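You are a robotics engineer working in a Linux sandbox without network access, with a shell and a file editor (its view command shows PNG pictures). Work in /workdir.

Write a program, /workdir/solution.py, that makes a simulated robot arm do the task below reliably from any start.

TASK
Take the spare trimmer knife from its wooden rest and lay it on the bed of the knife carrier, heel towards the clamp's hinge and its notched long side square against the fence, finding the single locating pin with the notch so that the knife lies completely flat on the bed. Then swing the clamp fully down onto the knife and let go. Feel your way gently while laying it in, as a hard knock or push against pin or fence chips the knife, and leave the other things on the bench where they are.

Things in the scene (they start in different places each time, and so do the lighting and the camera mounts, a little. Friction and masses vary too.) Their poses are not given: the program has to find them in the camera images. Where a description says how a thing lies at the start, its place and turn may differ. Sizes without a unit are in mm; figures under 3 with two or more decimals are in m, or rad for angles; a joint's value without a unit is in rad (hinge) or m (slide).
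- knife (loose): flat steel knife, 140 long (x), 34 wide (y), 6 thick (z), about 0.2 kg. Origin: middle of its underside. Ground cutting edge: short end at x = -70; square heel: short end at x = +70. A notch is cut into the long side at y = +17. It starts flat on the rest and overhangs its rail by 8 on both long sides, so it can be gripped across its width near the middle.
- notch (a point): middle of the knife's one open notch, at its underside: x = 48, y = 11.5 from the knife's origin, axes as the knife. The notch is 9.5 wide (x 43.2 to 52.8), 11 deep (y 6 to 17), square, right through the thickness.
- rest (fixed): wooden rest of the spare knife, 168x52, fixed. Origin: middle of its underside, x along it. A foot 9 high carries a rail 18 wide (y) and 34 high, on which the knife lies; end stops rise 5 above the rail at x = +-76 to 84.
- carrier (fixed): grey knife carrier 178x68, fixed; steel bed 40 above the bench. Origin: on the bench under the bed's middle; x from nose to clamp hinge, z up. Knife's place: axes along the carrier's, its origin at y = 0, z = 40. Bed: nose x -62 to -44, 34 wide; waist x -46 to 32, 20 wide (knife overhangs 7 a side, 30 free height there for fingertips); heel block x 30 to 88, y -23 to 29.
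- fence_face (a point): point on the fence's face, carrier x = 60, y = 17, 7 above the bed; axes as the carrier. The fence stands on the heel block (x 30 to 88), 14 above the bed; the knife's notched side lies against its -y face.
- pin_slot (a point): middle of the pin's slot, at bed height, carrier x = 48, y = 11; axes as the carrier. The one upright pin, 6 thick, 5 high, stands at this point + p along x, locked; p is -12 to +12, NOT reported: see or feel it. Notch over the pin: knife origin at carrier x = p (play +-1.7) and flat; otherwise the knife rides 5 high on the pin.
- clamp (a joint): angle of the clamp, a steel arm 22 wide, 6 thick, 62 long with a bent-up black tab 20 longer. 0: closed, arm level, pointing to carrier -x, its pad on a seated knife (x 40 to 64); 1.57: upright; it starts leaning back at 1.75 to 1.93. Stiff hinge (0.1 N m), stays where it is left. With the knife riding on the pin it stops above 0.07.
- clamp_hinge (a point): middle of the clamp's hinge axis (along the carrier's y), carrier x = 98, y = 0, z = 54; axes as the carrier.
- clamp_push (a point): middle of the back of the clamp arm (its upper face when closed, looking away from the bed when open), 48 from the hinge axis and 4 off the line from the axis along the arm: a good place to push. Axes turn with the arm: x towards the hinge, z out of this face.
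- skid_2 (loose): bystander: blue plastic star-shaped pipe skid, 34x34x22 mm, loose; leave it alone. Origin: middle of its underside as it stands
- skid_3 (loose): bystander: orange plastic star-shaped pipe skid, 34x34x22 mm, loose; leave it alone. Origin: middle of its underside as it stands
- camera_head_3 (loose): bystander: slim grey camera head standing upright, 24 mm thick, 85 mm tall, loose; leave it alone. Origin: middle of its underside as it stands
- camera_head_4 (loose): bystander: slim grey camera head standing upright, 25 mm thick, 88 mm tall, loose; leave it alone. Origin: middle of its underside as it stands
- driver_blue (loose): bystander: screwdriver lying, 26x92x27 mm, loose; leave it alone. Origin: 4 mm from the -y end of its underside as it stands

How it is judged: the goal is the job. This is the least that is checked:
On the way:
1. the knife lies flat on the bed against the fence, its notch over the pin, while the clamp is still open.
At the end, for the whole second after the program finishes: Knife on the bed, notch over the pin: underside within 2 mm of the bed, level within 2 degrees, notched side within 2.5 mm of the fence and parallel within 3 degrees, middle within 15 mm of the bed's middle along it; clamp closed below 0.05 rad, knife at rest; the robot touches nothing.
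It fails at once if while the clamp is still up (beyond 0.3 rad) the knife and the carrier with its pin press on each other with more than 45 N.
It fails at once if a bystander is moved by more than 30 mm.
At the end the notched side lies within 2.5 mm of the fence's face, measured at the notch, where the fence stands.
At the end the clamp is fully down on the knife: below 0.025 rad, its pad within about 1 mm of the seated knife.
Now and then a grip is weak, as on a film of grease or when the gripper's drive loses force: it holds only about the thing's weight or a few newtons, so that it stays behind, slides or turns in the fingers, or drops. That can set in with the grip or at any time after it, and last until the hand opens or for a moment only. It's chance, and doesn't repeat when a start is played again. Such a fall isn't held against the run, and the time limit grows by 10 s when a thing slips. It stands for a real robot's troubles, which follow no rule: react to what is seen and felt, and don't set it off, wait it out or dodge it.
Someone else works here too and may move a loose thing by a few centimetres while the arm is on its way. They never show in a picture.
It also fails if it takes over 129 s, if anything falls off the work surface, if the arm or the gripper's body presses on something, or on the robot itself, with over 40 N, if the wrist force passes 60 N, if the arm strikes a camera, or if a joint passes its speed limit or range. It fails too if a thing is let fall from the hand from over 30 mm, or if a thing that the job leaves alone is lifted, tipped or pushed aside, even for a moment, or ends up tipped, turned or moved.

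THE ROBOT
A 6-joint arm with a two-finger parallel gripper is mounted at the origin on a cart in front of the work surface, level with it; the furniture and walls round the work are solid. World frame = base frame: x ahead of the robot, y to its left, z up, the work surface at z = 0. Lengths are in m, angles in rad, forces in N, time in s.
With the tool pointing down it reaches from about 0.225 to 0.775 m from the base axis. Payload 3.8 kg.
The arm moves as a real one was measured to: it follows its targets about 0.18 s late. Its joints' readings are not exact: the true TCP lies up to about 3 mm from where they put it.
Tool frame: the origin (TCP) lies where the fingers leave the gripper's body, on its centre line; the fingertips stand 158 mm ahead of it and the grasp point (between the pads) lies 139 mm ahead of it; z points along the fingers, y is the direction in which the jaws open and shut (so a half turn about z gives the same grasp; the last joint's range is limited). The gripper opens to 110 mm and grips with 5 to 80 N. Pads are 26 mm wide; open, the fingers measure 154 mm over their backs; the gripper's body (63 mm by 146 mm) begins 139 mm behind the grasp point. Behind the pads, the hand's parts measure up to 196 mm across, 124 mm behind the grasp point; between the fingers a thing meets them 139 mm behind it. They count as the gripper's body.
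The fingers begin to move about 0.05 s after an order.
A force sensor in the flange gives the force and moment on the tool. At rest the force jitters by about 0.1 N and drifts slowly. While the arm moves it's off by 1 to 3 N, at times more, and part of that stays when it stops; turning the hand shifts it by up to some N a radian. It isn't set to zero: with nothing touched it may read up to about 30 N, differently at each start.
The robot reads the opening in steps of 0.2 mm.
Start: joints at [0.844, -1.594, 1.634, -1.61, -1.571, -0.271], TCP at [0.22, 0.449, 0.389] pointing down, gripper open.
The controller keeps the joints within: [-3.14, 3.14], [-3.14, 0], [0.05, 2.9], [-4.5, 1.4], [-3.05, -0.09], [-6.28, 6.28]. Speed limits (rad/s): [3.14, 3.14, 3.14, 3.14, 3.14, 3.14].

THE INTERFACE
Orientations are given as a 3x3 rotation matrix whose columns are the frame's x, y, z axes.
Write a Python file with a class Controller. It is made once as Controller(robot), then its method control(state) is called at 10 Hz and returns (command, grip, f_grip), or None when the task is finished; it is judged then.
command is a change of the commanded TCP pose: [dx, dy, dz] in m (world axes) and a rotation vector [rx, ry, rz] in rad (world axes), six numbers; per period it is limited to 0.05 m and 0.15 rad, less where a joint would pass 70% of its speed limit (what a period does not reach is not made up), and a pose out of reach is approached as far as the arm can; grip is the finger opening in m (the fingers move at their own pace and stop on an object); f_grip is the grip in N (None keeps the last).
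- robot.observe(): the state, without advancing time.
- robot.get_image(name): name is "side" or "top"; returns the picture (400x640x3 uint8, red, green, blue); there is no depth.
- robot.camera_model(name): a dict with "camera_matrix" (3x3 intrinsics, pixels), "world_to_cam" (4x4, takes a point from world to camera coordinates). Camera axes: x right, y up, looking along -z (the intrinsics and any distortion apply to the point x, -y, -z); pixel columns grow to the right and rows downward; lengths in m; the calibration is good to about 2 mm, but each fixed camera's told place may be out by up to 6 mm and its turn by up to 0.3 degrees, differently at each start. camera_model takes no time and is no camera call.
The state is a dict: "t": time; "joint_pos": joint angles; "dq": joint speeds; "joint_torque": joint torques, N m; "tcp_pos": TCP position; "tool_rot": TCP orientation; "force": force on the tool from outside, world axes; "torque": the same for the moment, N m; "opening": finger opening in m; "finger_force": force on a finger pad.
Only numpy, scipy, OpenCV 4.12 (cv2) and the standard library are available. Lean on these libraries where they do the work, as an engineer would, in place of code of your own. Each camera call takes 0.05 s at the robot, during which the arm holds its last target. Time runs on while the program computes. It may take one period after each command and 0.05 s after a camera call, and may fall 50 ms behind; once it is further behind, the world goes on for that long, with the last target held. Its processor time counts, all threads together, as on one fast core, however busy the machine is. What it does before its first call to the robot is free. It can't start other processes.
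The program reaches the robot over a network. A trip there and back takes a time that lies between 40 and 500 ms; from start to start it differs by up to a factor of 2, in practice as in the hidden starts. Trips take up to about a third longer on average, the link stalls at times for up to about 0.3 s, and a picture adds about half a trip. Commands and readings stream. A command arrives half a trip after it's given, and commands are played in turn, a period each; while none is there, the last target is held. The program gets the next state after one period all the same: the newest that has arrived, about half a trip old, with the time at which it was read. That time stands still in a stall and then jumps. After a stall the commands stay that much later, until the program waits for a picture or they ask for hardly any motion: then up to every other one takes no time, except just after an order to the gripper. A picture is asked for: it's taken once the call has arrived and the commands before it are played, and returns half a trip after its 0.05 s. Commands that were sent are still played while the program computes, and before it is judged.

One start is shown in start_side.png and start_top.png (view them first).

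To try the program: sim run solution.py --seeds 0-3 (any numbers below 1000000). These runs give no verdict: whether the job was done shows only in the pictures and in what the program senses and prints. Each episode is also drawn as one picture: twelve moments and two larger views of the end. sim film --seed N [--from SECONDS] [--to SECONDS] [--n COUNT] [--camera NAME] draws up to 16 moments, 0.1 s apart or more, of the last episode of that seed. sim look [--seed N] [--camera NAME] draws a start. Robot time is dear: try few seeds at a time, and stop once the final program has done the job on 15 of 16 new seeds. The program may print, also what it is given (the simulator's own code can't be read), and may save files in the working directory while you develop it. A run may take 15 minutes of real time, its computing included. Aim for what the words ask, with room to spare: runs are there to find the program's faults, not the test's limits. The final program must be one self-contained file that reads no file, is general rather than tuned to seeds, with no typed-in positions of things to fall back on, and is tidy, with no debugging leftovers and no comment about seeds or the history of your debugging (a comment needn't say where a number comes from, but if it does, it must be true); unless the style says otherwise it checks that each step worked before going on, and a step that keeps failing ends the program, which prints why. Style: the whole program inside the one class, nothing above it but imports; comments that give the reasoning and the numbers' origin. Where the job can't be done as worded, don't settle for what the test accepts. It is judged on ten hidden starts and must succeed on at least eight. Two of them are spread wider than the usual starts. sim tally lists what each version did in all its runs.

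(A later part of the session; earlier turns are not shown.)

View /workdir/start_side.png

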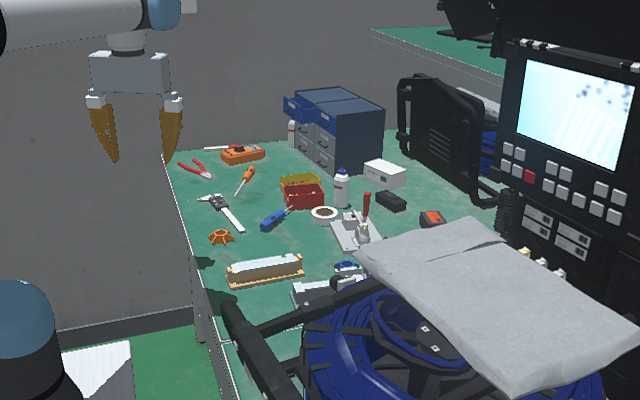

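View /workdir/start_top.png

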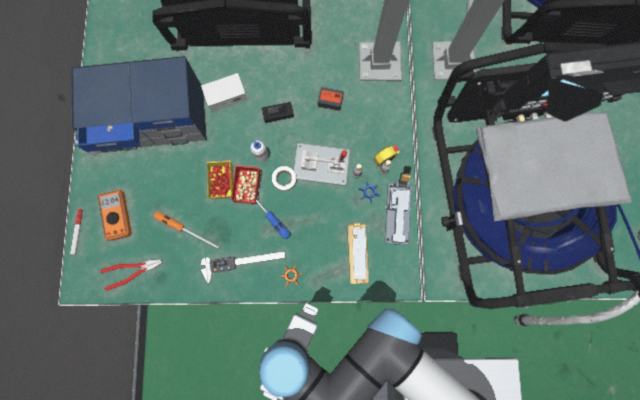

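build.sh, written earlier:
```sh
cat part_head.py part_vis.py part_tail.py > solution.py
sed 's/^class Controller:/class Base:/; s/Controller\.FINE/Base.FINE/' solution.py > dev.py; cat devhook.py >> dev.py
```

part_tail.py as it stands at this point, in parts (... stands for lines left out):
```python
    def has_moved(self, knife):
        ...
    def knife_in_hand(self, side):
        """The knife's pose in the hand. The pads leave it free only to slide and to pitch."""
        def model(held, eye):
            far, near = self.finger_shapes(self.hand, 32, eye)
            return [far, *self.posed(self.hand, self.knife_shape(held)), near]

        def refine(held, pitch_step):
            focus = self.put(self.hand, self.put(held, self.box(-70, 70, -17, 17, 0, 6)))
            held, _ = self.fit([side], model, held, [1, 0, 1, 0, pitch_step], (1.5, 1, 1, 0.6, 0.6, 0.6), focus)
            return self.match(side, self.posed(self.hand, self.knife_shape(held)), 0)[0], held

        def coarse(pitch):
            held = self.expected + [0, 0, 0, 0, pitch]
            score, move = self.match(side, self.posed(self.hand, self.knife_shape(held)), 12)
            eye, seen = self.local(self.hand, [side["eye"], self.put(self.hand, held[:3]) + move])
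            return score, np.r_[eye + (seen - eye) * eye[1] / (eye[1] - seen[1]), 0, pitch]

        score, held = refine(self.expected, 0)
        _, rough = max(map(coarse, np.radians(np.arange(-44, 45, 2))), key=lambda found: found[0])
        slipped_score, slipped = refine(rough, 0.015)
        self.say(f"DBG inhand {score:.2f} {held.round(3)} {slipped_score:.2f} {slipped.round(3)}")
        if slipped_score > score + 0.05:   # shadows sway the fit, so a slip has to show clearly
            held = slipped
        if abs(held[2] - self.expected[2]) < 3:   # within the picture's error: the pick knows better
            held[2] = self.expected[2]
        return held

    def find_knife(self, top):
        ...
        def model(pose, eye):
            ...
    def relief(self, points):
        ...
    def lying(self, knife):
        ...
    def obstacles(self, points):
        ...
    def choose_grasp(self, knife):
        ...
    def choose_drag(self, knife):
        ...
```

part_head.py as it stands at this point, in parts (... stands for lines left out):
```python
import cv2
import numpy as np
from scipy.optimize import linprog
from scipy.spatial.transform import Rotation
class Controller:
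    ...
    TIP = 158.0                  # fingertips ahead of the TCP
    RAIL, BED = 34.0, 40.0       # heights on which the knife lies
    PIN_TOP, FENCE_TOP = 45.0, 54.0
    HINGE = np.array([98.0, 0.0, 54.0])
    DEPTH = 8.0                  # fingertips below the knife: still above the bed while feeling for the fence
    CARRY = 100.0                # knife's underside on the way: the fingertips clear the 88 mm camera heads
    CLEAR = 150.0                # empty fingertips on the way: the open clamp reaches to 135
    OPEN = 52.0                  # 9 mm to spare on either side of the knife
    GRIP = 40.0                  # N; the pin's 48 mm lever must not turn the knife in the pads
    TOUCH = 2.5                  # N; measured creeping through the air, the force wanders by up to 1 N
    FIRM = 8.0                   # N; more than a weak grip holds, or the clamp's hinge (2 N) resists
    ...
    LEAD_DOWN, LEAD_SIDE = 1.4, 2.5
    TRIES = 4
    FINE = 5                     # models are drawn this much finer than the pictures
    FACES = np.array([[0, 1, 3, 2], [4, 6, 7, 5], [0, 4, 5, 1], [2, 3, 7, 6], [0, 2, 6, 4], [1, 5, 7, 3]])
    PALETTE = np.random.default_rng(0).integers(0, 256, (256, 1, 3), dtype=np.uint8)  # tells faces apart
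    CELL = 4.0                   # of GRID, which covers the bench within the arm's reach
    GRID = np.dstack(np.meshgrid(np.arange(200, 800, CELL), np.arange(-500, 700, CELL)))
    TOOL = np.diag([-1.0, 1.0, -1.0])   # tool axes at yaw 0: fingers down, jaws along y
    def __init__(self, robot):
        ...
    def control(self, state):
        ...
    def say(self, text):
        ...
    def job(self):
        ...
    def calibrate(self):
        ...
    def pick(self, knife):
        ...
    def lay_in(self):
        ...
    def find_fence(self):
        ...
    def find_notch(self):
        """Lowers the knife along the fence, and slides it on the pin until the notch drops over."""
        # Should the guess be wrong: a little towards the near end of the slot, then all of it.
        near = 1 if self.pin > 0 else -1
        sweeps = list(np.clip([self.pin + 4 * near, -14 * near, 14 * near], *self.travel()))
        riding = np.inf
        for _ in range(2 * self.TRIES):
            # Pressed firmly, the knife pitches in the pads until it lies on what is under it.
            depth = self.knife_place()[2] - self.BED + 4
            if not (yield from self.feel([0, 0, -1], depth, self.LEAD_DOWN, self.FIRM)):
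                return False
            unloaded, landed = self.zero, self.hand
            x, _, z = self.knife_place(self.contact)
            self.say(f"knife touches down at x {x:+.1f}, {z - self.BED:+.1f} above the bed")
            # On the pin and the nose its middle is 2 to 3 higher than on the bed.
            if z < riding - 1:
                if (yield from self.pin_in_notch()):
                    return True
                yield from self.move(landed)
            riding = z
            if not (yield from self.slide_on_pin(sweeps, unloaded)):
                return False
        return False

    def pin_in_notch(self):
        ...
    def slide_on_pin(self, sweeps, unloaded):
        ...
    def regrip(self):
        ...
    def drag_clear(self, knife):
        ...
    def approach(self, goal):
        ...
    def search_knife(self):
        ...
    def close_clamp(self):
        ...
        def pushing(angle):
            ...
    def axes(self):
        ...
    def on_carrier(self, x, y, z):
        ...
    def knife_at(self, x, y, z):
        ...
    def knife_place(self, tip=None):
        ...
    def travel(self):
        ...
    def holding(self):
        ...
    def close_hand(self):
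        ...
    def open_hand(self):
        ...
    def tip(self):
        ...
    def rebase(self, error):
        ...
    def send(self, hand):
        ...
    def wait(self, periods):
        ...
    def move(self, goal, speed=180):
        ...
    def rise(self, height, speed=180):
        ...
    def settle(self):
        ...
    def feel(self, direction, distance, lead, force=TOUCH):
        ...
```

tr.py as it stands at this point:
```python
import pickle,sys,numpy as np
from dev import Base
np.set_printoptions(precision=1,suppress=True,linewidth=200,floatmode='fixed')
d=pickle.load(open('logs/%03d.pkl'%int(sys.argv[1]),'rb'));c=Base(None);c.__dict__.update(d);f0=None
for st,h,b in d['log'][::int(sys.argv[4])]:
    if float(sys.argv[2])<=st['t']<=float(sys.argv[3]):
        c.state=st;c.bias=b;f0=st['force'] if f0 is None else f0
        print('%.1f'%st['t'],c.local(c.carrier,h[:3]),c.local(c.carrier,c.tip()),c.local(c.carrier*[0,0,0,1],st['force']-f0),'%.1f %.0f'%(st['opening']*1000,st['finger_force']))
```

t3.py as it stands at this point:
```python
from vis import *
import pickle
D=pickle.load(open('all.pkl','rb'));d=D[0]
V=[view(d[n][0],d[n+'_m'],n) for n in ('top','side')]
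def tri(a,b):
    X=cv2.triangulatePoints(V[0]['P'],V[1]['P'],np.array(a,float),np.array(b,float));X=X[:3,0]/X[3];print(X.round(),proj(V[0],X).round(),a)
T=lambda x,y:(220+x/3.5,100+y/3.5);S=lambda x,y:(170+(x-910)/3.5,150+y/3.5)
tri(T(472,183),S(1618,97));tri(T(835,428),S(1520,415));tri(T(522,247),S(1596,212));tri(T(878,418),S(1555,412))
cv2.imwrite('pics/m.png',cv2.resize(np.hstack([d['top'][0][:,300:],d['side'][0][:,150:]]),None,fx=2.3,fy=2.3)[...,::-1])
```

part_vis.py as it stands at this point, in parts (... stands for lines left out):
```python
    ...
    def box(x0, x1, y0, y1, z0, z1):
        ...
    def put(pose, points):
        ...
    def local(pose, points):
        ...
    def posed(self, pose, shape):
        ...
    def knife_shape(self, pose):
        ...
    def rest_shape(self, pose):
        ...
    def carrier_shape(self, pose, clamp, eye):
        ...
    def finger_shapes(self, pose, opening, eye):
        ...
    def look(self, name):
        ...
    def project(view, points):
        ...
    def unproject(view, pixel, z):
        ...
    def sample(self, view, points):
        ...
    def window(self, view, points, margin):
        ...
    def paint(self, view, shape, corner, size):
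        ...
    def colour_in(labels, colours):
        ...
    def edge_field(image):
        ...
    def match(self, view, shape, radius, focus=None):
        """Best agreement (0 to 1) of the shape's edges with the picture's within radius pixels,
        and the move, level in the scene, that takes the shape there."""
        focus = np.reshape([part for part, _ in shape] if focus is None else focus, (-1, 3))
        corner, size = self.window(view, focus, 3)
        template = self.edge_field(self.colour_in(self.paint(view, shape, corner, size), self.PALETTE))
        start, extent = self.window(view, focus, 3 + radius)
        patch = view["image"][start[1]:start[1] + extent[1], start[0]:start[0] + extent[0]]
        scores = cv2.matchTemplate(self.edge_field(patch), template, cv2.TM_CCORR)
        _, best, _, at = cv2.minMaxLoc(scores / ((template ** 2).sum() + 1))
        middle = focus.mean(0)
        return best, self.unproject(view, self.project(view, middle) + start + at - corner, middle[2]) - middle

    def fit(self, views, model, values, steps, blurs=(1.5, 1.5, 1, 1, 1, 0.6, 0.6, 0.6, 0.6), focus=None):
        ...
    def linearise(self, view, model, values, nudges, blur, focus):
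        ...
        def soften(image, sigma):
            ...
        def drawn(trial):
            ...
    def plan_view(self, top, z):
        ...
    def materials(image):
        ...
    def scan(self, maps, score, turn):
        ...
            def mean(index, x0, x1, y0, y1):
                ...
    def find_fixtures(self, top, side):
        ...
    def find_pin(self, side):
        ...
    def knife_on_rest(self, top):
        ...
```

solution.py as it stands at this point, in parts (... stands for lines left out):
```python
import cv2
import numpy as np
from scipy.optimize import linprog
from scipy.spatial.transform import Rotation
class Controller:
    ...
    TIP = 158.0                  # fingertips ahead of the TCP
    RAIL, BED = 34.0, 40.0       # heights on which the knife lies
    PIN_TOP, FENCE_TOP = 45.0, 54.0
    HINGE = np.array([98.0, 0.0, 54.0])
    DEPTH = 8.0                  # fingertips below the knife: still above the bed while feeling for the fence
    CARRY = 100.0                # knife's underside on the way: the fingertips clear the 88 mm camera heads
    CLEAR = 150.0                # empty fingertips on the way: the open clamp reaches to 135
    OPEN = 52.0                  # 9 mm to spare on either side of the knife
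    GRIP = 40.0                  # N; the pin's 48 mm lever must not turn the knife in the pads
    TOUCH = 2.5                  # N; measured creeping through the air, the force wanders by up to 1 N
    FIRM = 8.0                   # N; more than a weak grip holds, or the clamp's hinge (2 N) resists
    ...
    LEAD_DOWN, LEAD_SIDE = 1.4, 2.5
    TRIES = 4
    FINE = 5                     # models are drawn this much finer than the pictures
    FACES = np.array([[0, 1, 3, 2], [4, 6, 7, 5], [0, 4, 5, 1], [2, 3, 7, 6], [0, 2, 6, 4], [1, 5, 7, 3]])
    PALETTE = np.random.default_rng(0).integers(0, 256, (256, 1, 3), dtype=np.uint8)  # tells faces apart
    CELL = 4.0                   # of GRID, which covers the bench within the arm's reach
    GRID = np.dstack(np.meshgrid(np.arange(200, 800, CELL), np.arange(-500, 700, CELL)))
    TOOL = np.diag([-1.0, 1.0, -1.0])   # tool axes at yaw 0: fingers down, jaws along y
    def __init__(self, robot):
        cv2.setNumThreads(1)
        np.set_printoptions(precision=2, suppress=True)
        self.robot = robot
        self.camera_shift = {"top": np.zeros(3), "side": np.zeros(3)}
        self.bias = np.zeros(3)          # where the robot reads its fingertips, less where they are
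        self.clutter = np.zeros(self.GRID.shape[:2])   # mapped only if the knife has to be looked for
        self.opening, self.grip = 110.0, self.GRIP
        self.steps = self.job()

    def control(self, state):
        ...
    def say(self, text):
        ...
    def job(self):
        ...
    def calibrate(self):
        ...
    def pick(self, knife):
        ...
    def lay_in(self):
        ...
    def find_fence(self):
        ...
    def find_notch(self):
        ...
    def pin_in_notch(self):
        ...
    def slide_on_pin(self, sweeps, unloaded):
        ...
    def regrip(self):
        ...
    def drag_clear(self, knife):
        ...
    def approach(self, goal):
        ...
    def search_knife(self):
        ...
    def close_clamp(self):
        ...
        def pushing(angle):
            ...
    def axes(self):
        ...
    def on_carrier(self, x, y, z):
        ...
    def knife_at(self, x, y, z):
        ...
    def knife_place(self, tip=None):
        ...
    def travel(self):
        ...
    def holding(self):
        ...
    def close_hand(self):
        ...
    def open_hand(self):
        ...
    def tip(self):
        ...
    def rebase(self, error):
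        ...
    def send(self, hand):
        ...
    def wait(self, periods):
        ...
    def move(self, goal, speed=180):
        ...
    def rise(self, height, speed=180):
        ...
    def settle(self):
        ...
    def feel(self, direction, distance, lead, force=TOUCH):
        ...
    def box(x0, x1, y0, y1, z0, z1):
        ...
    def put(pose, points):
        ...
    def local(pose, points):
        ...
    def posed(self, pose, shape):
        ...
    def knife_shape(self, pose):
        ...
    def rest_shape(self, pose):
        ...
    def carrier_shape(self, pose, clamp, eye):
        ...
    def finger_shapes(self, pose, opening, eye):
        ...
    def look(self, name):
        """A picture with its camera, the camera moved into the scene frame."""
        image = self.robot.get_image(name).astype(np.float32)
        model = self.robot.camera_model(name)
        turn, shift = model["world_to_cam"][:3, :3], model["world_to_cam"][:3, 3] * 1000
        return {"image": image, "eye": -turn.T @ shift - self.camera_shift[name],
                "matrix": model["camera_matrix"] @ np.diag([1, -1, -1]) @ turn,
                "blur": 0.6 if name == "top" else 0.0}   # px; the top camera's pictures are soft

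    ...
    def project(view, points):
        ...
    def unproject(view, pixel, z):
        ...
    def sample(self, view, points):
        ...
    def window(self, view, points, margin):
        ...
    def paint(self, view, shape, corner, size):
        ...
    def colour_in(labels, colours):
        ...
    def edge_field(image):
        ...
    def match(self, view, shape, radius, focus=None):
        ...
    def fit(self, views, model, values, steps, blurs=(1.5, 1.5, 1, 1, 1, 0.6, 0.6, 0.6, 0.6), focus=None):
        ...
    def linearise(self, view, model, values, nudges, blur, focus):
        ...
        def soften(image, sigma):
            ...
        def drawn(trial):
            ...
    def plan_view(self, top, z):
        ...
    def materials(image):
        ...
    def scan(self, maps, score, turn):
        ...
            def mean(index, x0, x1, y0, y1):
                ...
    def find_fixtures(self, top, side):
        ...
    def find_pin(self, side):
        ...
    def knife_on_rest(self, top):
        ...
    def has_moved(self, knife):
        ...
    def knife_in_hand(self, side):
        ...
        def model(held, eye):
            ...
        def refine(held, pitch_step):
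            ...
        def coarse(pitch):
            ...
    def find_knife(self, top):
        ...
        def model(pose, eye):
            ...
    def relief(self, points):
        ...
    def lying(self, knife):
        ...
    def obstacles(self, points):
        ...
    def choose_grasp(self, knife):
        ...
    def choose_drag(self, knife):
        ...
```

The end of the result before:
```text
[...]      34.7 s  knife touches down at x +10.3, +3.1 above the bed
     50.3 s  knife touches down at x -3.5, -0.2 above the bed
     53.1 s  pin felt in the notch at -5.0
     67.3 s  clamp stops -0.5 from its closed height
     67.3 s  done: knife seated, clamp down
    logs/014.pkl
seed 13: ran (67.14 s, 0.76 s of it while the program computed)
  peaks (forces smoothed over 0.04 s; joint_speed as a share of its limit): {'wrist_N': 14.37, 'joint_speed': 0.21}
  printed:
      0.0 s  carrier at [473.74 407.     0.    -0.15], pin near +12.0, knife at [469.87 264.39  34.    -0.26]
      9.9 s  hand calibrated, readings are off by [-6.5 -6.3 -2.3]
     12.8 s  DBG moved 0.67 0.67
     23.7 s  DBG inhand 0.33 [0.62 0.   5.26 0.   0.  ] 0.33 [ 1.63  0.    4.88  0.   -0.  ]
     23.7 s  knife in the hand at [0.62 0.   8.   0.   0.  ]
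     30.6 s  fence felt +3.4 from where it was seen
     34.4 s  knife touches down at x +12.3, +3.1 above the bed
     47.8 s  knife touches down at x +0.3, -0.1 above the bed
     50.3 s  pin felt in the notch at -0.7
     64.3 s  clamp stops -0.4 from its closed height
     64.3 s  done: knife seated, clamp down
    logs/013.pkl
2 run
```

```bash
cd /workdir; sed -i 's/abs(held\[2\] - self.expected\[2\]) < 3:/abs(held[2] - self.expected[2]) < 4:/' part_tail.py; sed -i 's/self.pin + 4 \* near/self.pin + 5 * near/' part_head.py; sh build.sh; sed 's/^DROP=None/DROP=-45/' dev.py > dev_a.py; sed 's/^DROP=None/DROP=0.4/' dev.py > dev_b.py; sim run dev_a.py --seeds 14 | grep -v drawn;  sim run dev_b.py --seeds 15-16 | grep -v drawn
```

```text
seed 14: ran (68.59 s, 0.98 s of it while the program computed)
  peaks (forces smoothed over 0.04 s; joint_speed as a share of its limit): {'wrist_N': 15.2, 'joint_speed': 0.19}
  printed:
      0.0 s  carrier at [472.17 368.97   0.     0.23], pin near +4.5, knife at [547.26 231.64  34.    -0.01]
      9.4 s  hand calibrated, readings are off by [-1.1 -4.7 -2.4]
     12.3 s  DBG moved 0.58 0.58
     20.7 s  the knife is not in the hand
     23.6 s  DBG find 0.92 0.90 0.95
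     23.6 s  knife found at [547.22 233.04  34.     0.     0.    -0.  ]
     27.4 s  DBG moved 0.59 0.59
     39.1 s  DBG inhand 0.27 [-1.5   0.    8.63  0.    0.  ] 0.27 [-2.2   0.    8.38  0.   -0.02]
     39.1 s  knife in the hand at [-1.5  0.   8.   0.   0. ]
     44.6 s  fence felt -1.8 from where it was seen
     49.7 s  knife touches down at x +4.8, -0.2 above the bed
     52.2 s  pin felt in the notch at +3.6
     65.9 s  clamp stops -0.4 from its closed height
     65.9 s  done: knife seated, clamp down
    logs/015.pkl
1 run
seed 15: ran (79.3 s, 0.89 s of it while the program computed)
  peaks (forces smoothed over 0.04 s; joint_speed as a share of its limit): {'wrist_N': 21.54, 'joint_speed': 0.18}
  printed:
      0.0 s  carrier at [402.13 182.33   0.    -0.27], pin near +11.0, knife at [445.34 341.18  34.     0.22]
     10.9 s  hand calibrated, readings are off by [-2.3 -5.8 -2.3]
     13.9 s  DBG moved 0.57 0.57
     26.4 s  the knife is lost from the hand
     29.4 s  DBG find 0.94 0.28 0.43
     29.4 s  knife found at [433.29 266.56   0.     0.01   0.    -0.  ]
     33.4 s  DBG moved 0.47 0.47
     46.1 s  DBG inhand 0.48 [ 0.94  0.   -2.03  0.    0.  ] 0.48 [ 0.95  0.   -1.87  0.    0.01]
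     46.1 s  knife in the hand at [ 0.94  0.   -0.73  0.    0.  ]
     53.4 s  fence felt +1.6 from where it was seen
     59.2 s  knife touches down at x +11.3, -0.5 above the bed
     62.0 s  pin felt in the notch at +10.6
     76.2 s  clamp stops -0.6 from its closed height
     76.2 s  done: knife seated, clamp down
    logs/017.pkl
seed 16: ran (81.23 s, 0.93 s of it while the program computed)
  peaks (forces smoothed over 0.04 s; joint_speed as a share of its limit): {'wrist_N': 16.14, 'joint_speed': 0.37}
  printed:
      0.0 s  carrier at [408.14 386.8    0.    -0.09], pin near +5.5, knife at [506.86 189.09  34.     0.35]
     10.9 s  hand calibrated, readings are off by [ 1.2  2.  -2.3]
     14.0 s  DBG moved 0.54 0.54
     27.6 s  the knife is lost from the hand
     30.6 s  DBG find 0.94 0.23 0.42
     30.6 s  knife found at [405.06 255.01   0.    -0.03   0.    -0.  ]
     34.7 s  DBG moved 0.69 0.69
     47.2 s  DBG inhand 0.40 [ 0.43  0.   -1.68  0.    0.  ] 0.40 [ 0.45  0.   -1.68  0.    0.01]
     47.2 s  knife in the hand at [ 0.43  0.   -0.52  0.    0.  ]
     54.6 s  fence felt +1.6 from where it was seen
     60.3 s  knife touches down at x +5.6, -0.4 above the bed
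     62.9 s  pin felt in the notch at +5.9
     78.0 s  clamp stops -0.5 from its closed height
     78.0 s  done: knife seated, clamp down
    logs/016.pkl
2 run
```

```bash
cd /workdir; sed 's/^DROP=None/DROP=0.2/' dev.py > dev_a.py; sed 's/^DROP=None/DROP=0.8/' dev.py > dev_b.py; sim run dev_a.py --seeds 17-18 | grep -v "drawn\|inhand\|moved";  sim run dev_b.py --seeds 19-21 | grep -v "drawn\|inhand\|moved"
cat > ov2.py <<'E'
import pickle,sys,numpy as np,cv2
from dev import Base
T=[]
for n in sys.argv[1:]:
    d=pickle.load(open('logs/%03d.pkl'%int(n),'rb'));c=Base(None);c.__dict__.update(d)
    for t,name,v,h in [p for p in d['pics'][2:-1] if p[1]=='top'][:2]:
        m=c.project(v,(c.carrier[:3]+c.rest[:3])/2).astype(int)
        im=cv2.resize(cv2.getRectSubPix(v['image'],(120,120),tuple(map(float,m))),None,fx=4,fy=4,interpolation=cv2.INTER_CUBIC);cv2.putText(im,'%s %.0f'%(n,t),(3,20),0,.7,(255,255,0),2);T.append(im)
T+=[T[0]*0]*(-len(T)%4)
cv2.imwrite('pics/m.png',np.vstack([np.hstack(T[i:i+4]) for i in range(0,len(T),4)])[...,::-1])
E
python3 ov2.py 18 19 20 21 22
```

View /workdir/pics/m.png

```text
seed 17: ran (69.61 s, 0.88 s of it while the program computed)
  peaks (forces smoothed over 0.04 s; joint_speed as a share of its limit): {'wrist_N': 19.2, 'joint_speed': 0.38}
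  printed:
      0.0 s  carrier at [436.1  213.64   0.     0.09], pin near +2.5, knife at [427.73 362.07  34.    -0.65]
      9.2 s  hand calibrated, readings are off by [ 3.2 -5.2 -2.3]
     23.4 s  the knife is lost from the hand
     25.9 s  DBG find 0.95 0.41 0.51
     25.9 s  knife found at [385.93 293.78   0.    -0.34   0.    -0.  ]
     40.7 s  knife in the hand at [ 1.05  0.   -0.47  0.    0.  ]
     46.8 s  fence felt +0.8 from where it was seen
     51.7 s  knife touches down at x +2.7, -0.4 above the bed
     53.6 s  pin felt in the notch at +3.4
     67.0 s  clamp stops -0.5 from its closed height
     67.0 s  done: knife seated, clamp down
    logs/019.pkl
seed 18: ran (34.55 s, 0.89 s of it while the program computed)
  peaks (forces smoothed over 0.04 s; joint_speed as a share of its limit): {'wrist_N': 14.8, 'joint_speed': 0.22}
  printed:
      0.0 s  carrier at [432.95 371.42   0.    -0.26], pin near +9.5, knife at [484.67 256.04  34.    -0.1 ]
     11.4 s  hand calibrated, readings are off by [ -2.5 -10.   -2.2]
     26.9 s  the knife is lost from the hand
     30.0 s  DBG find 0.94 0.69 0.65
     30.0 s  knife found at [425.12 315.72   0.    -0.18   0.    -0.  ]
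     30.0 s  stopped: the knife lies where the fingers can't get at it
    logs/018.pkl
2 run
seed 19: ran (100.18 s, 1.27 s of it while the program computed)
  peaks (forces smoothed over 0.04 s; joint_speed as a share of its limit): {'wrist_N': 20.42, 'joint_speed': 0.23}
  printed:
      0.0 s  carrier at [418.33 389.31   0.    -0.25], pin near +3.5, knife at [457.98 221.78  34.    -0.37]
     12.1 s  hand calibrated, readings are off by [ -5.3 -10.5  -2.5]
     29.0 s  the knife is lost from the hand
     32.0 s  DBG find 0.94 0.55 0.63
     32.0 s  knife found at [409.29 337.88   0.    -0.27   0.    -0.  ]
     32.0 s  no room for the fingers: drawing the knife by [ -4.8  -17.35]
     46.1 s  DBG find 0.96 0.52 0.62
     46.1 s  knife found at [405.53 321.47   0.    -0.3    0.    -0.  ]
     63.9 s  knife in the hand at [-0.49  0.   -0.76  0.    0.  ]
     72.5 s  fence felt +2.8 from where it was seen
     78.6 s  knife touches down at x +3.7, -0.4 above the bed
     81.7 s  pin felt in the notch at +3.0
     96.8 s  clamp stops -0.3 from its closed height
     96.8 s  done: knife seated, clamp down
    logs/022.pkl
seed 20: ran (66.79 s, 1.44 s of it while the program computed)
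  peaks (forces smoothed over 0.04 s; joint_speed as a share of its limit): {'wrist_N': 19.14, 'joint_speed': 0.39}
  printed:
      0.0 s  carrier at [408.55 410.21   0.     0.03], pin near -10.0, knife at [409.66 214.87  34.     0.51]
     11.0 s  hand calibrated, readings are off by [ 1.4 16.2 -2.3]
     26.6 s  the knife is lost from the hand
     29.3 s  DBG find 0.93 0.48 0.58
     29.3 s  knife found at [396.73 356.32   0.     0.02   0.    -0.  ]
     29.3 s  no room for the fingers: drawing the knife by [  0.38 -18.  ]
     41.8 s  DBG find 0.93 0.34 0.47
     41.8 s  knife found at [396.43 339.25   0.    -0.02   0.    -0.  ]
     51.2 s  the fingers met something above the knife
     54.4 s  DBG find 0.93 0.33 0.47
     54.4 s  knife found at [396.46 339.24   0.    -0.02   0.    -0.  ]
     63.7 s  the fingers met something above the knife
     63.7 s  stopped: the knife could not be laid in
    logs/021.pkl
seed 21: ran (32.44 s, 0.97 s of it while the program computed)
  peaks (forces smoothed over 0.04 s; joint_speed as a share of its limit): {'wrist_N': 17.78, 'joint_speed': 0.21}
  printed:
      0.0 s  carrier at [413.97 265.32   0.    -0.25], pin near -6.5, knife at [537.35 340.23  34.    -0.22]
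     10.6 s  hand calibrated, readings are off by [-8.4 -7.2 -2.3]
     25.6 s  the knife is lost from the hand
     28.7 s  DBG find 0.96 0.97 0.90
     28.7 s  stopped: the knife lies upside down
    logs/020.pkl
3 run
```

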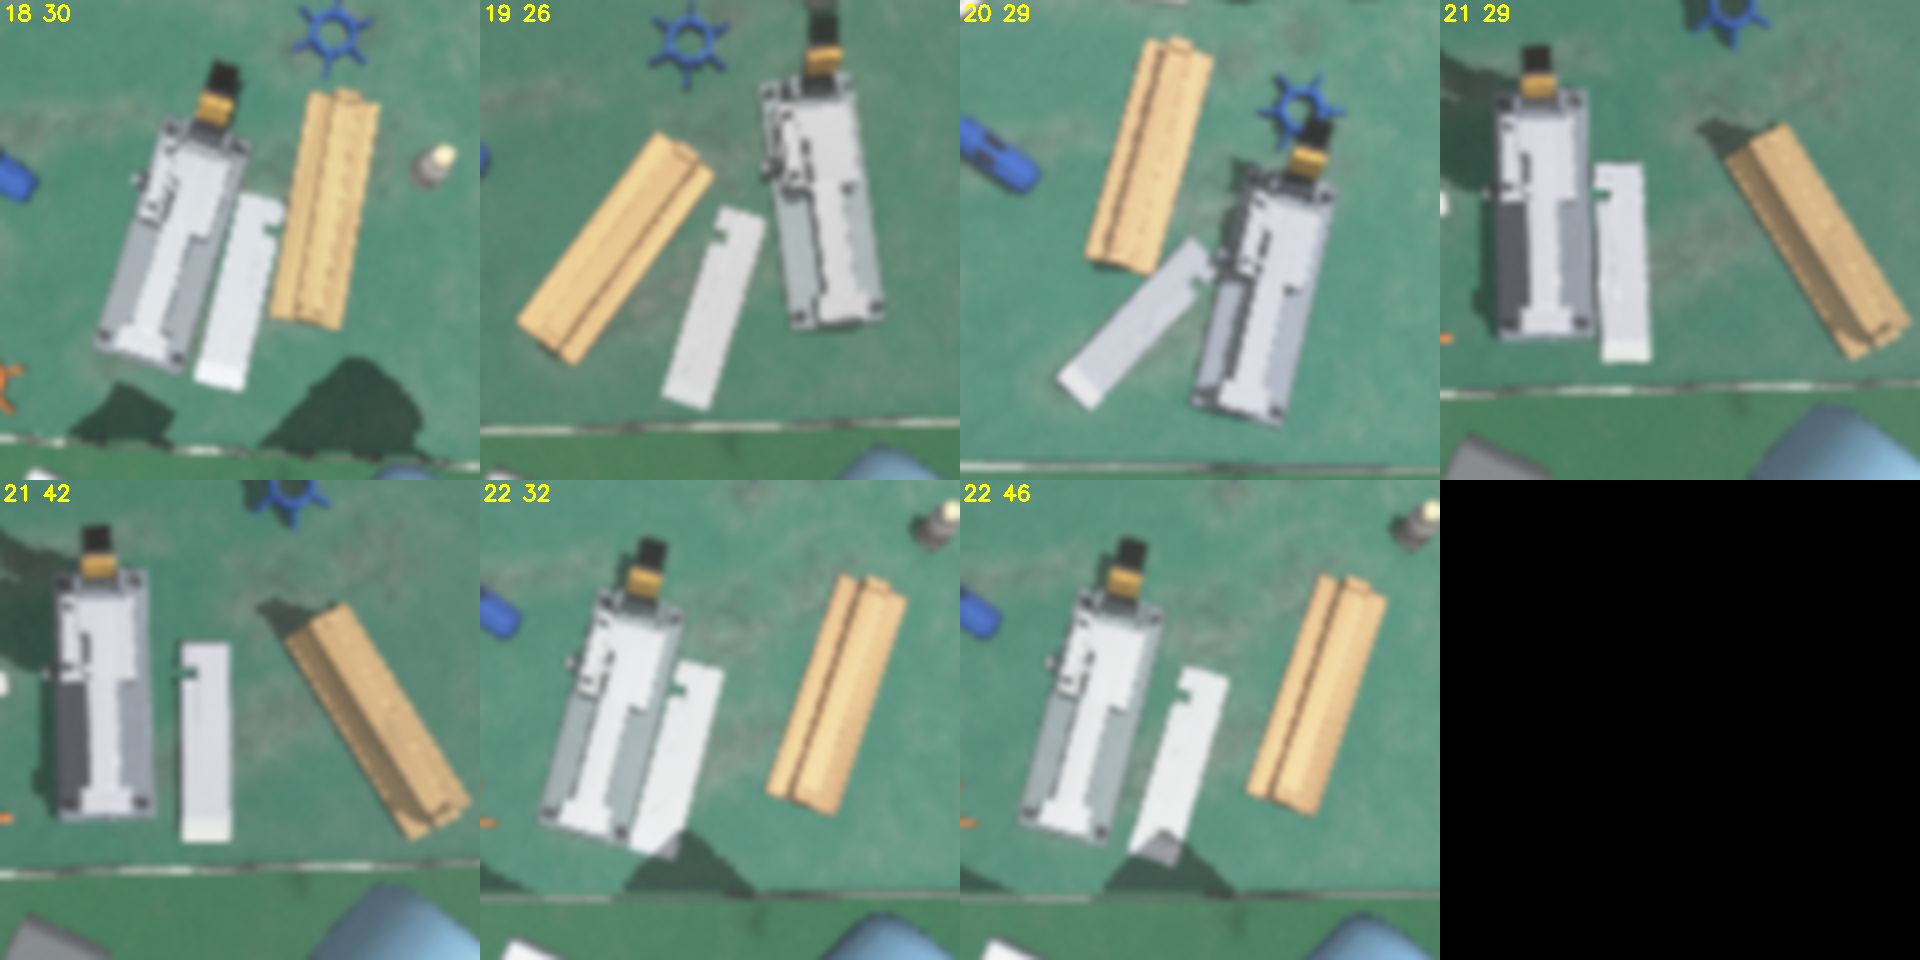

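```bash
cd /workdir; cat > t7.py <<'E'
import pickle,sys,numpy as np,cv2,glob
from dev import Base
T=[]
for f in sorted(glob.glob('logs/*.pkl')):
    d=pickle.load(open(f,'rb'));c=Base(None);c.__dict__.update(d)
    t,name,v,h=d['pics'][2];v=dict(v,image=v['image'].astype(np.float32))
    focus=c.put(h,c.box(-13,13,-8,8,0,30))
    score,move=c.match(v,c.finger_shapes(h,0,v['eye']),10,focus)
    seen,_=c.fit([v],lambda q,e:c.finger_shapes(q,0,e),h+np.r_[move,0,0],[1,1,0,0,0],(1,1,.6,.6,.6,.6),focus+move)
    print(f,'%.2f'%score,move,(seen-h)[:2],d['log'][-1][2],d['camera_shift']['side'])
    m=c.project(v,h[:3]).round()-[0,8];o=m-[19.5,23.5]+.5
    im=cv2.resize(v['image'][int(o[1]):int(o[1])+48,int(o[0]):int(o[0])+40].astype(np.uint8),None,fx=6,fy=6,interpolation=cv2.INTER_NEAREST)
    for p in c.project(v,c.finger_shapes(seen,0,v['eye'])[1][0]): cv2.circle(im,tuple(((p-o.astype(int)+.5)*6).astype(int)),2,(255,0,0),-1)
    cv2.putText(im,f[5:8],(3,20),0,.7,(255,255,0),2);T.append(im)
T+=[T[0]*0]*(-len(T)%8)
cv2.imwrite('pics/m.png',np.vstack([np.hstack(T[i:i+8]) for i in range(0,len(T),8)])[...,::-1])
E
python3 t7.py; python3 tr.py 21 49 52 3
```

View /workdir/pics/m.png

```text
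logs/000.pkl 0.67 [-0.47 14.38  0.  ] [-1.42 12.69] [ 2.42 -8.9  -2.37] [  6.02 -15.54  -0.  ]
logs/001.pkl 0.58 [6.85 9.23 0.  ] [6.25 7.17] [-5.44 -3.81 -2.27] [-6.15 -3.83  0.  ]
logs/002.pkl 0.68 [8.39 7.9  0.  ] [7.48 6.14] [-6.7  -2.86 -2.37] [-2.54  4.55 -0.  ]
logs/003.pkl 0.55 [5.64 3.05 0.  ] [3.57 2.13] [-2.46  1.67 -2.34] [ 0.56 -3.71 -0.  ]
logs/004.pkl 0.73 [-3.75  8.7  -0.  ] [-3.6   8.42] [ 4.44 -5.41 -2.2 ] [ 3.55 -7.69 -0.  ]
logs/005.pkl 0.81 [2.46 9.63 0.  ] [1.16 5.9 ] [-0.27 -1.88 -2.28] [-0.99  6.1  -0.  ]
logs/006.pkl 0.62 [4.65 2.02 0.  ] [ 3.64 -0.32] [-2.88  3.52 -2.36] [2.82 7.18 0.  ]
logs/007.pkl 0.83 [4.83 9.38 0.  ] [5.47 9.65] [-4.29 -4.79 -2.64] [-6.54  1.74  0.  ]
logs/008.pkl 0.53 [3.76 6.09 0.  ] [1.63 3.64] [-0.61  0.84 -2.3 ] [ 1.7  -8.33  0.  ]
logs/009.pkl 0.63 [10.38 11.59  0.  ] [8.39 4.7 ] [-7.95 -3.07 -2.31] [-12.48  -0.66  -0.  ]
logs/010.pkl 0.65 [ 2.96 10.67  0.  ] [2.89 9.55] [-1.43 -4.21 -2.35] [-1.23  5.46  0.  ]
logs/011.pkl 0.86 [-4.68  5.39  0.  ] [-5.21  4.08] [ 6.47 -0.29 -2.26] [10.3   6.52 -0.  ]
logs/012.pkl 0.63 [10.38 11.59  0.  ] [8.25 4.18] [-8.01 -3.27 -2.28] [-12.48  -0.66  -0.  ]
logs/013.pkl 0.90 [ 8.27 12.79  0.  ] [ 7.41 10.39] [-5.7  -2.91 -2.31] [-6.25 -0.24 -0.  ]
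logs/014.pkl 0.77 [2.43 9.11 0.  ] [2.59 8.86] [-1.51 -4.49 -2.26] [-7.01 -2.2  -0.  ]
logs/015.pkl 0.52 [ 3.24 13.11  0.  ] [2.01 8.62] [-1.54 -6.64 -2.4 ] [ -4.43 -12.89  -0.  ]
logs/016.pkl 0.84 [-1.3   5.22  0.  ] [-0.49  1.84] [ 1.43  3.58 -2.27] [ 3.05 -0.46 -0.  ]
logs/017.pkl 0.70 [ 2.58 10.12 -0.  ] [2.97 9.02] [-2.   -4.25 -2.3 ] [-2.64 -6.13  0.  ]
logs/018.pkl 0.91 [ 3.47 13.34  0.  ] [ 3.28 13.67] [ -2.48 -10.05  -2.2 ] [-2.24  3.71 -0.  ]
logs/019.pkl 0.53 [-0.94 12.17  0.  ] [-2.39  8.51] [ 3.44 -4.35 -2.33] [ -0.46 -10.79  -0.  ]
logs/020.pkl 0.85 [ 9.51 12.79  0.  ] [ 9.11 10.69] [-8.37 -7.2  -2.28] [-13.08 -14.54  -0.  ]
logs/021.pkl 0.81 [ 2.2  -0.87  0.  ] [ -0.71 -12.41] [ 1.4  16.2  -2.26] [ 0.18 -1.19  0.  ]
logs/022.pkl 0.76 [ 6.4  17.27  0.  ] [ 6.17 14.68] [-4.73 -7.77 -2.46] [-3.86 -7.57 -0.  ]
49.2 [-14.15 -70.59  10.88] [-14.16 -70.58  14.38] [0.00 0.00 0.00] 52.0 0
49.6 [-14.15 -70.59  10.00] [-14.15 -70.59  13.50] [0.57 0.29 0.04] 52.0 0
49.9 [-14.15 -70.59   8.70] [-14.15 -70.59  12.20] [0.47 0.46 0.33] 52.0 0
50.1 [-14.15 -70.59   7.20] [-14.16 -70.58  10.70] [ 0.20  0.46 -0.19] 52.0 0
50.5 [-14.15 -70.59   6.24] [-14.15 -70.59   9.74] [-0.29  0.25 -0.01] 52.0 0
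50.7 [-14.15 -70.59   4.96] [-14.15 -70.59   8.46] [-0.11  0.19  0.32] 52.0 0
51.1 [-14.15 -70.59   7.90] [-13.96 -70.78   7.05] [-0.12 -2.93  4.26] 52.0 2
51.4 [-14.15 -70.59  37.19] [-13.74 -70.98   5.95] [-1.39 -5.75  9.48] 52.0 5
51.6 [-14.15 -70.59 100.91] [-13.74 -71.20   5.84] [ 0.47 -6.08  4.44] 52.0 4
52.0 [-14.15 -70.59 146.52] [-14.30 -70.68  15.55] [-0.13 -0.67 -1.25] 52.0 0
```

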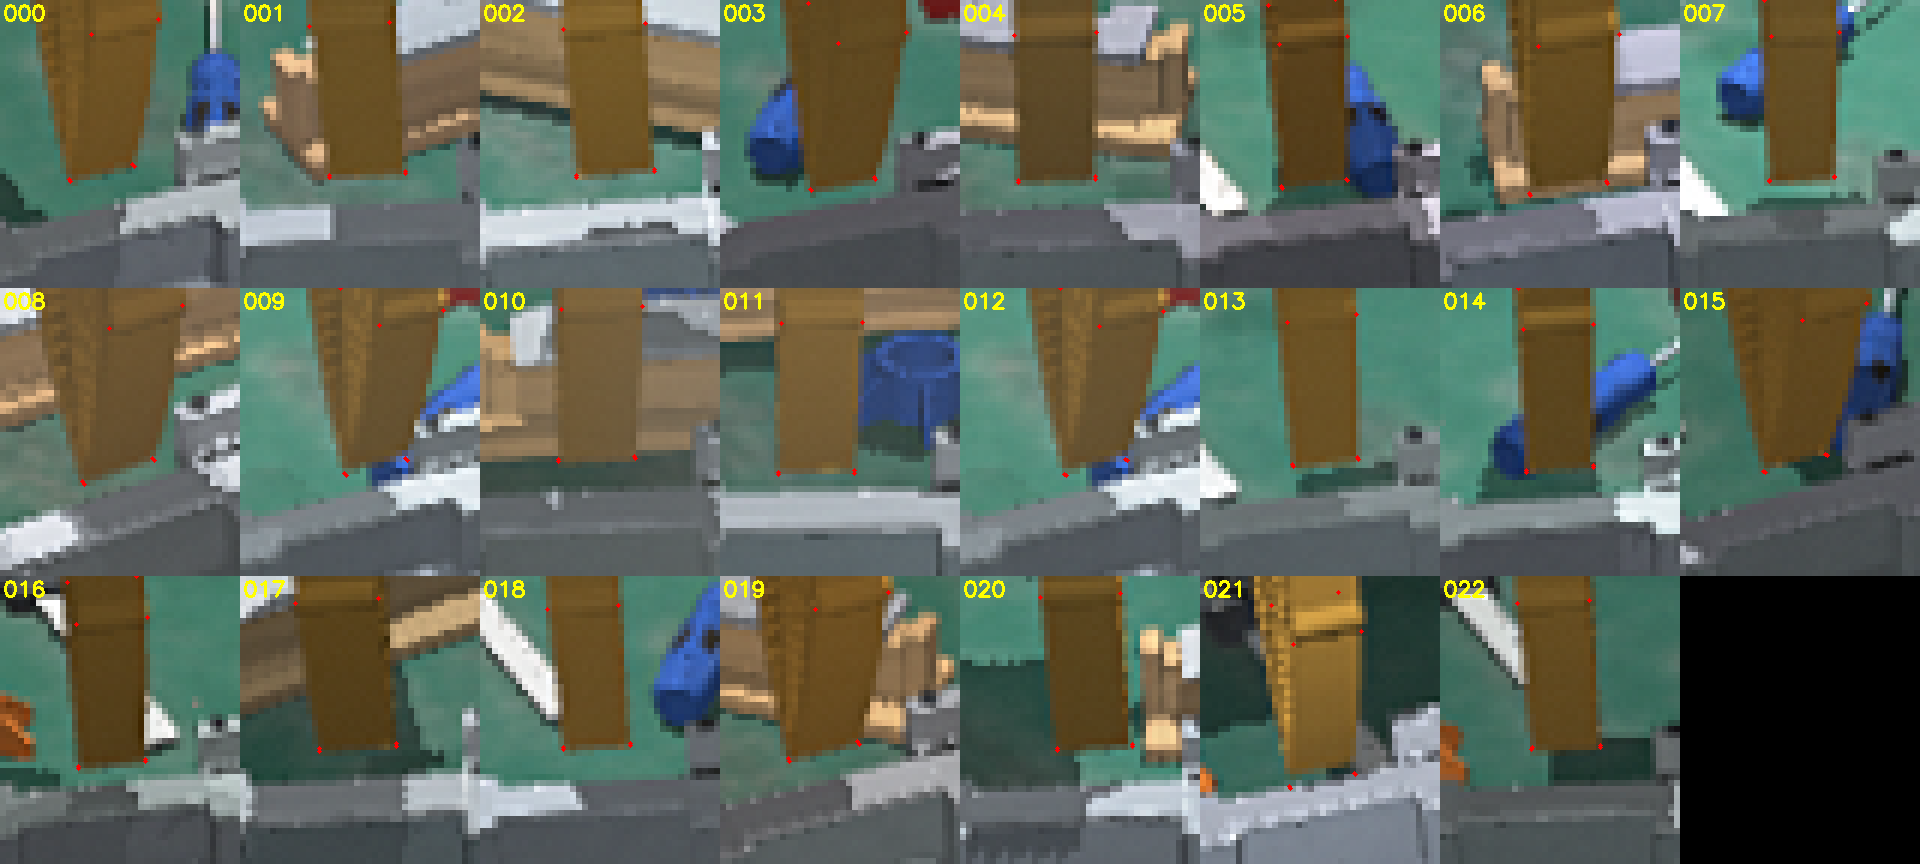

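```bash
cd /workdir; python3 - <<'E'
s=open('part_vis.py').read()
a=s.index("        _, best, _, at = cv2.minMaxLoc(scores /");b=s.index("    def fit(")
s=s[:a]+'''        scores /= (template ** 2).sum() + 1
        fine = cv2.resize(scores, None, fx=self.FINE, fy=self.FINE, interpolation=cv2.INTER_LANCZOS4)
        shift = (np.array(cv2.minMaxLoc(fine)[3]) + 0.5) / self.FINE - 0.5 + start - corner
        middle = focus.mean(0)
        return scores.max(), self.unproject(view, self.project(view, middle) + shift, middle[2]) - middle

'''+s[b:]
open('part_vis.py','w').write(s)
E
sh build.sh; cat > t8.py <<'E'
import pickle,sys,numpy as np,cv2,glob
from dev import Base
err={0:.5,1:2.2,2:0,3:2.3,4:1.5,5:1.,6:-1.8,7:3.2};E=[]
for f in sorted(glob.glob('logs/*.pkl')):
    n=int(f[5:8])
    d=pickle.load(open(f,'rb'));c=Base(None);c.__dict__.update(d)
    t,name,v,h=d['pics'][2];v=dict(v,image=v['image'].astype(np.float32))
    across=c.axes()[1];sight=h[:3]-v['eye'];b=d['log'][-1][2]
    b=b+err.get(n,0)*sight*[1,1,0]/(sight@across)
    true=h[:3]-b
    r=[]
    for H in (30,15):
        focus=c.put(h,c.box(-13,13,-8,8,0,H))
        score,move=c.match(v,c.finger_shapes(h,0,v['eye']),10,focus)
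        p=h[:3]+move;p=p+sight/sight[2]*(true[2]-p[2]);r+=[score,*c.local(c.carrier*[0,0,0,1],p-true)[:2]]
    print(n,np.array(r))
    if n not in(18,20,21):E.append(r)
print(np.mean(E,0),np.std(E,0))
E
python3 t8.py
```

```text
0 [0.67 0.86 2.34 0.75 1.14 3.11]
1 [ 0.58 -0.14  2.86  0.64 -0.54  3.59]
2 [0.68 0.06 1.31 0.67 0.08 1.26]
3 [0.55 2.49 3.27 0.64 2.36 4.25]
4 [ 0.73 -0.19  1.76  0.7  28.11 22.75]
5 [ 0.81 -0.26  3.12  0.85 -0.39  2.09]
6 [ 0.62 -0.34  0.14  0.68 -0.33  0.12]
7 [0.83 0.14 2.81 0.91 0.05 1.7 ]
8 [0.53 1.73 2.4  0.66 2.67 3.44]
9 [0.63 2.97 6.08 0.67 3.34 6.83]
10 [0.65 0.39 3.87 0.64 0.34 3.06]
11 [ 0.86 -0.26  2.04  0.89 -0.28  2.02]
12 [0.63 2.08 5.28 0.67 2.87 5.82]
13 [0.9  0.1  4.06 0.92 0.11 3.97]
14 [ 0.77 -0.09  1.78  0.75 -0.1   1.71]
15 [0.52 1.33 2.29 0.59 2.1  2.8 ]
16 [ 0.84 -0.71  2.95  0.85 -0.72  2.93]
17 [0.7  0.01 2.49 0.83 0.83 2.35]
18 [ 0.91  0.72  0.65  0.93  0.73 -0.36]
19 [0.53 2.18 3.45 0.56 2.15 3.4 ]
20 [0.85 0.3  1.36 0.85 0.33 1.26]
21 [ 0.81  2.8  11.6   0.79  2.81 11.6 ]
22 [ 0.76 -0.08  4.42  0.75 -0.05  3.38]
[0.69 0.61 2.94 0.73 2.19 4.03] [0.12 1.07 1.33 0.11 6.08 4.54]
```

```bash
cd /workdir; cat > t9.py <<'E'
import pickle,sys,numpy as np,cv2,glob,itertools
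from dev import Base
err={0:.5,1:2.2,2:0,3:2.3,4:1.5,5:1.,6:-1.8,7:3.2};D=[]
Base.PALETTE=Base.PALETTE.copy();Base.PALETTE[73:85]=Base.PALETTE[73]
for f in sorted(glob.glob('logs/*.pkl')):
    n=int(f[5:8])
    if n in(18,20,21):continue
    d=pickle.load(open(f,'rb'));c=Base(None);c.__dict__.update(d)
    t,name,v,h=d['pics'][2];v=dict(v,image=v['image'].astype(np.float32))
    across=c.axes()[1];sight=h[:3]-v['eye'];b=d['log'][-1][2]
    b=b+err.get(n,0)*sight*[1,1,0]/(sight@across);D.append((c,v,h,h[:3]-b,sight))
for w,t0,t1,H in itertools.product((12,13),(.3,1.5),(26,34,42),(20,30)):
    E=[]
    for c,v,h,true,sight in D:
        f=c.box(-w,w,0,t0,0,80);f[[3,7],1]=t1
        sh=c.posed(h,[(f,12),(f*[1,-1,1],13)])
        score,move=c.match(v,sh,10,c.put(h,c.box(-13,13,-8,8,0,H)))
        p=h[:3]+move;p=p+sight/sight[2]*(true[2]-p[2]);E.append([score,*c.local(c.carrier*[0,0,0,1],p-true)[:2]])
    print(w,t0,t1,H,np.mean(E,0),np.std(E,0),np.min(E,0),np.max(E,0))
E
python3 t9.py
```

```text
12 0.3 26 20 [0.63 0.48 1.9 ] [0.07 0.84 1.3 ] [ 0.49 -0.95 -0.76] [0.77 2.14 4.28]
12 0.3 26 30 [0.62 0.47 1.9 ] [0.08 0.72 1.37] [ 0.51 -0.55 -0.75] [0.77 2.08 4.2 ]
12 0.3 34 20 [0.64 0.51 1.94] [0.08 0.82 1.41] [ 0.5  -0.72 -1.43] [0.77 2.14 4.28]
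12 0.3 34 30 [0.62 0.46 1.81] [0.08 0.75 1.43] [ 0.51 -0.55 -1.43] [0.78 2.29 3.95]
12 0.3 42 20 [0.64 0.42 1.83] [0.08 0.7  1.38] [ 0.5  -0.72 -1.43] [0.77 1.89 4.  ]
12 0.3 42 30 [0.62 0.17 1.76] [0.08 0.51 1.39] [ 0.52 -0.55 -1.32] [0.77 1.64 4.06]
12 1.5 26 20 [0.63 0.64 3.14] [0.08 0.97 1.41] [ 0.48 -0.98 -0.08] [0.78 2.55 5.28]
12 1.5 26 30 [0.62 0.59 3.04] [0.08 0.81 1.49] [ 0.51 -0.58 -0.07] [0.78 2.16 5.36]
12 1.5 34 20 [0.64 0.65 3.  ] [0.08 0.92 1.47] [ 0.49 -0.61 -0.76] [0.78 2.47 5.28]
12 1.5 34 30 [0.62 0.55 2.94] [0.08 0.74 1.44] [ 0.5  -0.56 -0.07] [0.79 2.56 5.36]
12 1.5 42 20 [0.64 0.5  2.83] [0.08 0.76 1.47] [ 0.49 -0.61 -0.65] [0.77 2.16 6.01]
12 1.5 42 30 [0.63 0.27 2.79] [0.08 0.65 1.42] [ 0.51 -0.56  0.03] [0.78 2.18 5.36]
13 0.3 26 20 [0.62 0.57 0.96] [0.09 0.95 1.93] [ 0.46 -1.34 -3.89] [0.76 2.56 4.07]
13 0.3 26 30 [0.61 0.57 1.07] [0.08 0.93 1.61] [ 0.48 -0.94 -2.1 ] [0.77 2.98 3.92]
13 0.3 34 20 [0.63 0.47 0.82] [0.09 0.74 1.84] [ 0.47 -0.93 -3.89] [0.77 1.74 3.42]
13 0.3 34 30 [0.61 0.41 0.9 ] [0.09 0.67 1.57] [ 0.49 -0.94 -2.1 ] [0.75 2.02 3.52]
13 0.3 42 20 [0.63 0.4  0.8 ] [0.09 0.69 1.83] [ 0.47 -0.93 -3.89] [0.77 1.74 3.49]
13 0.3 42 30 [0.61 0.19 1.  ] [0.08 0.46 1.64] [ 0.49 -0.53 -2.  ] [0.75 1.28 3.87]
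13 1.5 26 20 [0.62 0.61 2.16] [0.09 1.   1.59] [ 0.46 -1.78 -0.96] [0.76 2.56 4.89]
13 1.5 26 30 [0.61 0.71 2.2 ] [0.09 1.05 1.65] [ 0.48 -0.97 -0.75] [0.76 2.98 4.96]
13 1.5 34 20 [0.62 0.57 1.92] [0.09 0.89 1.64] [ 0.46 -1.37 -1.43] [0.77 2.54 4.89]
13 1.5 34 30 [0.61 0.49 2.07] [0.09 0.73 1.65] [ 0.49 -0.97 -0.75] [0.75 2.29 5.39]
13 1.5 42 20 [0.62 0.52 1.83] [0.09 0.74 1.84] [ 0.46 -0.96 -2.91] [0.76 1.89 4.89]
13 1.5 42 30 [0.61 0.29 1.98] [0.09 0.54 1.75] [ 0.49 -0.56 -1.32] [0.75 1.28 5.39]
```

```bash
cd /workdir; python3 - <<'E'
s=open('t9.py').read()
s=s.replace("    if n in(18,20,21):continue\n","").replace("    across=c.axes()","    R,G,B=np.moveaxis(v['image'],2,0);v['image']=(150*np.clip((R-B)/(R+B+10),0,1))[...,None].repeat(3,2)\n    across=c.axes()")
s=s.replace("(12,13),(.3,1.5),(26,34,42),(20,30)","(12.5,13),(.3,),(34,42),(30,)")
s=s.replace("    print(w,","    E=np.array(E);print(E[:,2]);E=np.delete(E,[18,20,21],0);print(w,")
open('t9b.py','w').write(s)
E
python3 t9b.py
```

```text
[ 1.31  2.94  0.61  2.56  1.02  2.13  0.03  2.81  1.33  2.83  3.1   2.02
  2.47  3.06  0.83 -0.13  2.77  1.13 -0.22  1.51 -0.2   9.95  1.62]
12.5 0.3 34 30 [0.73 0.32 1.8 ] [0.09 0.63 0.99] [ 0.54 -0.96 -0.13] [0.85 1.76 3.1 ]
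[ 0.68  2.15  0.56  1.86  1.02  2.02  0.03  2.81  1.33  2.83  3.1   2.02
  2.68  3.06  0.83 -0.13  2.77  1.13 -0.22  0.97 -0.2   9.95  1.62]
12.5 0.3 42 30 [0.74 0.26 1.67] [0.08 0.41 0.99] [ 0.54 -0.53 -0.13] [0.85 1.03 3.1 ]
[ 1.31  2.19 -0.14  1.7   1.02  2.02 -0.07  2.74  1.11  2.62  3.1   1.28
  2.47  2.94  0.83 -0.13  1.75  0.43 -0.22  1.34 -0.97  9.03  1.62]
13 0.3 34 30 [0.73 0.49 1.51] [0.09 0.62 0.98] [ 0.52 -0.94 -0.14] [0.83 1.46 3.1 ]
[ 0.48  2.15 -0.14  1.86  1.02  2.02 -0.07  2.74  1.33  2.62  3.1   1.28
  2.47  3.06  0.83 -0.13  1.75  0.43 -0.22  0.8  -0.97  9.03  1.62]
13 0.3 42 30 [0.73 0.4  1.46] [0.08 0.5  1.02] [ 0.53 -0.53 -0.14] [0.83 1.35 3.1 ]
```

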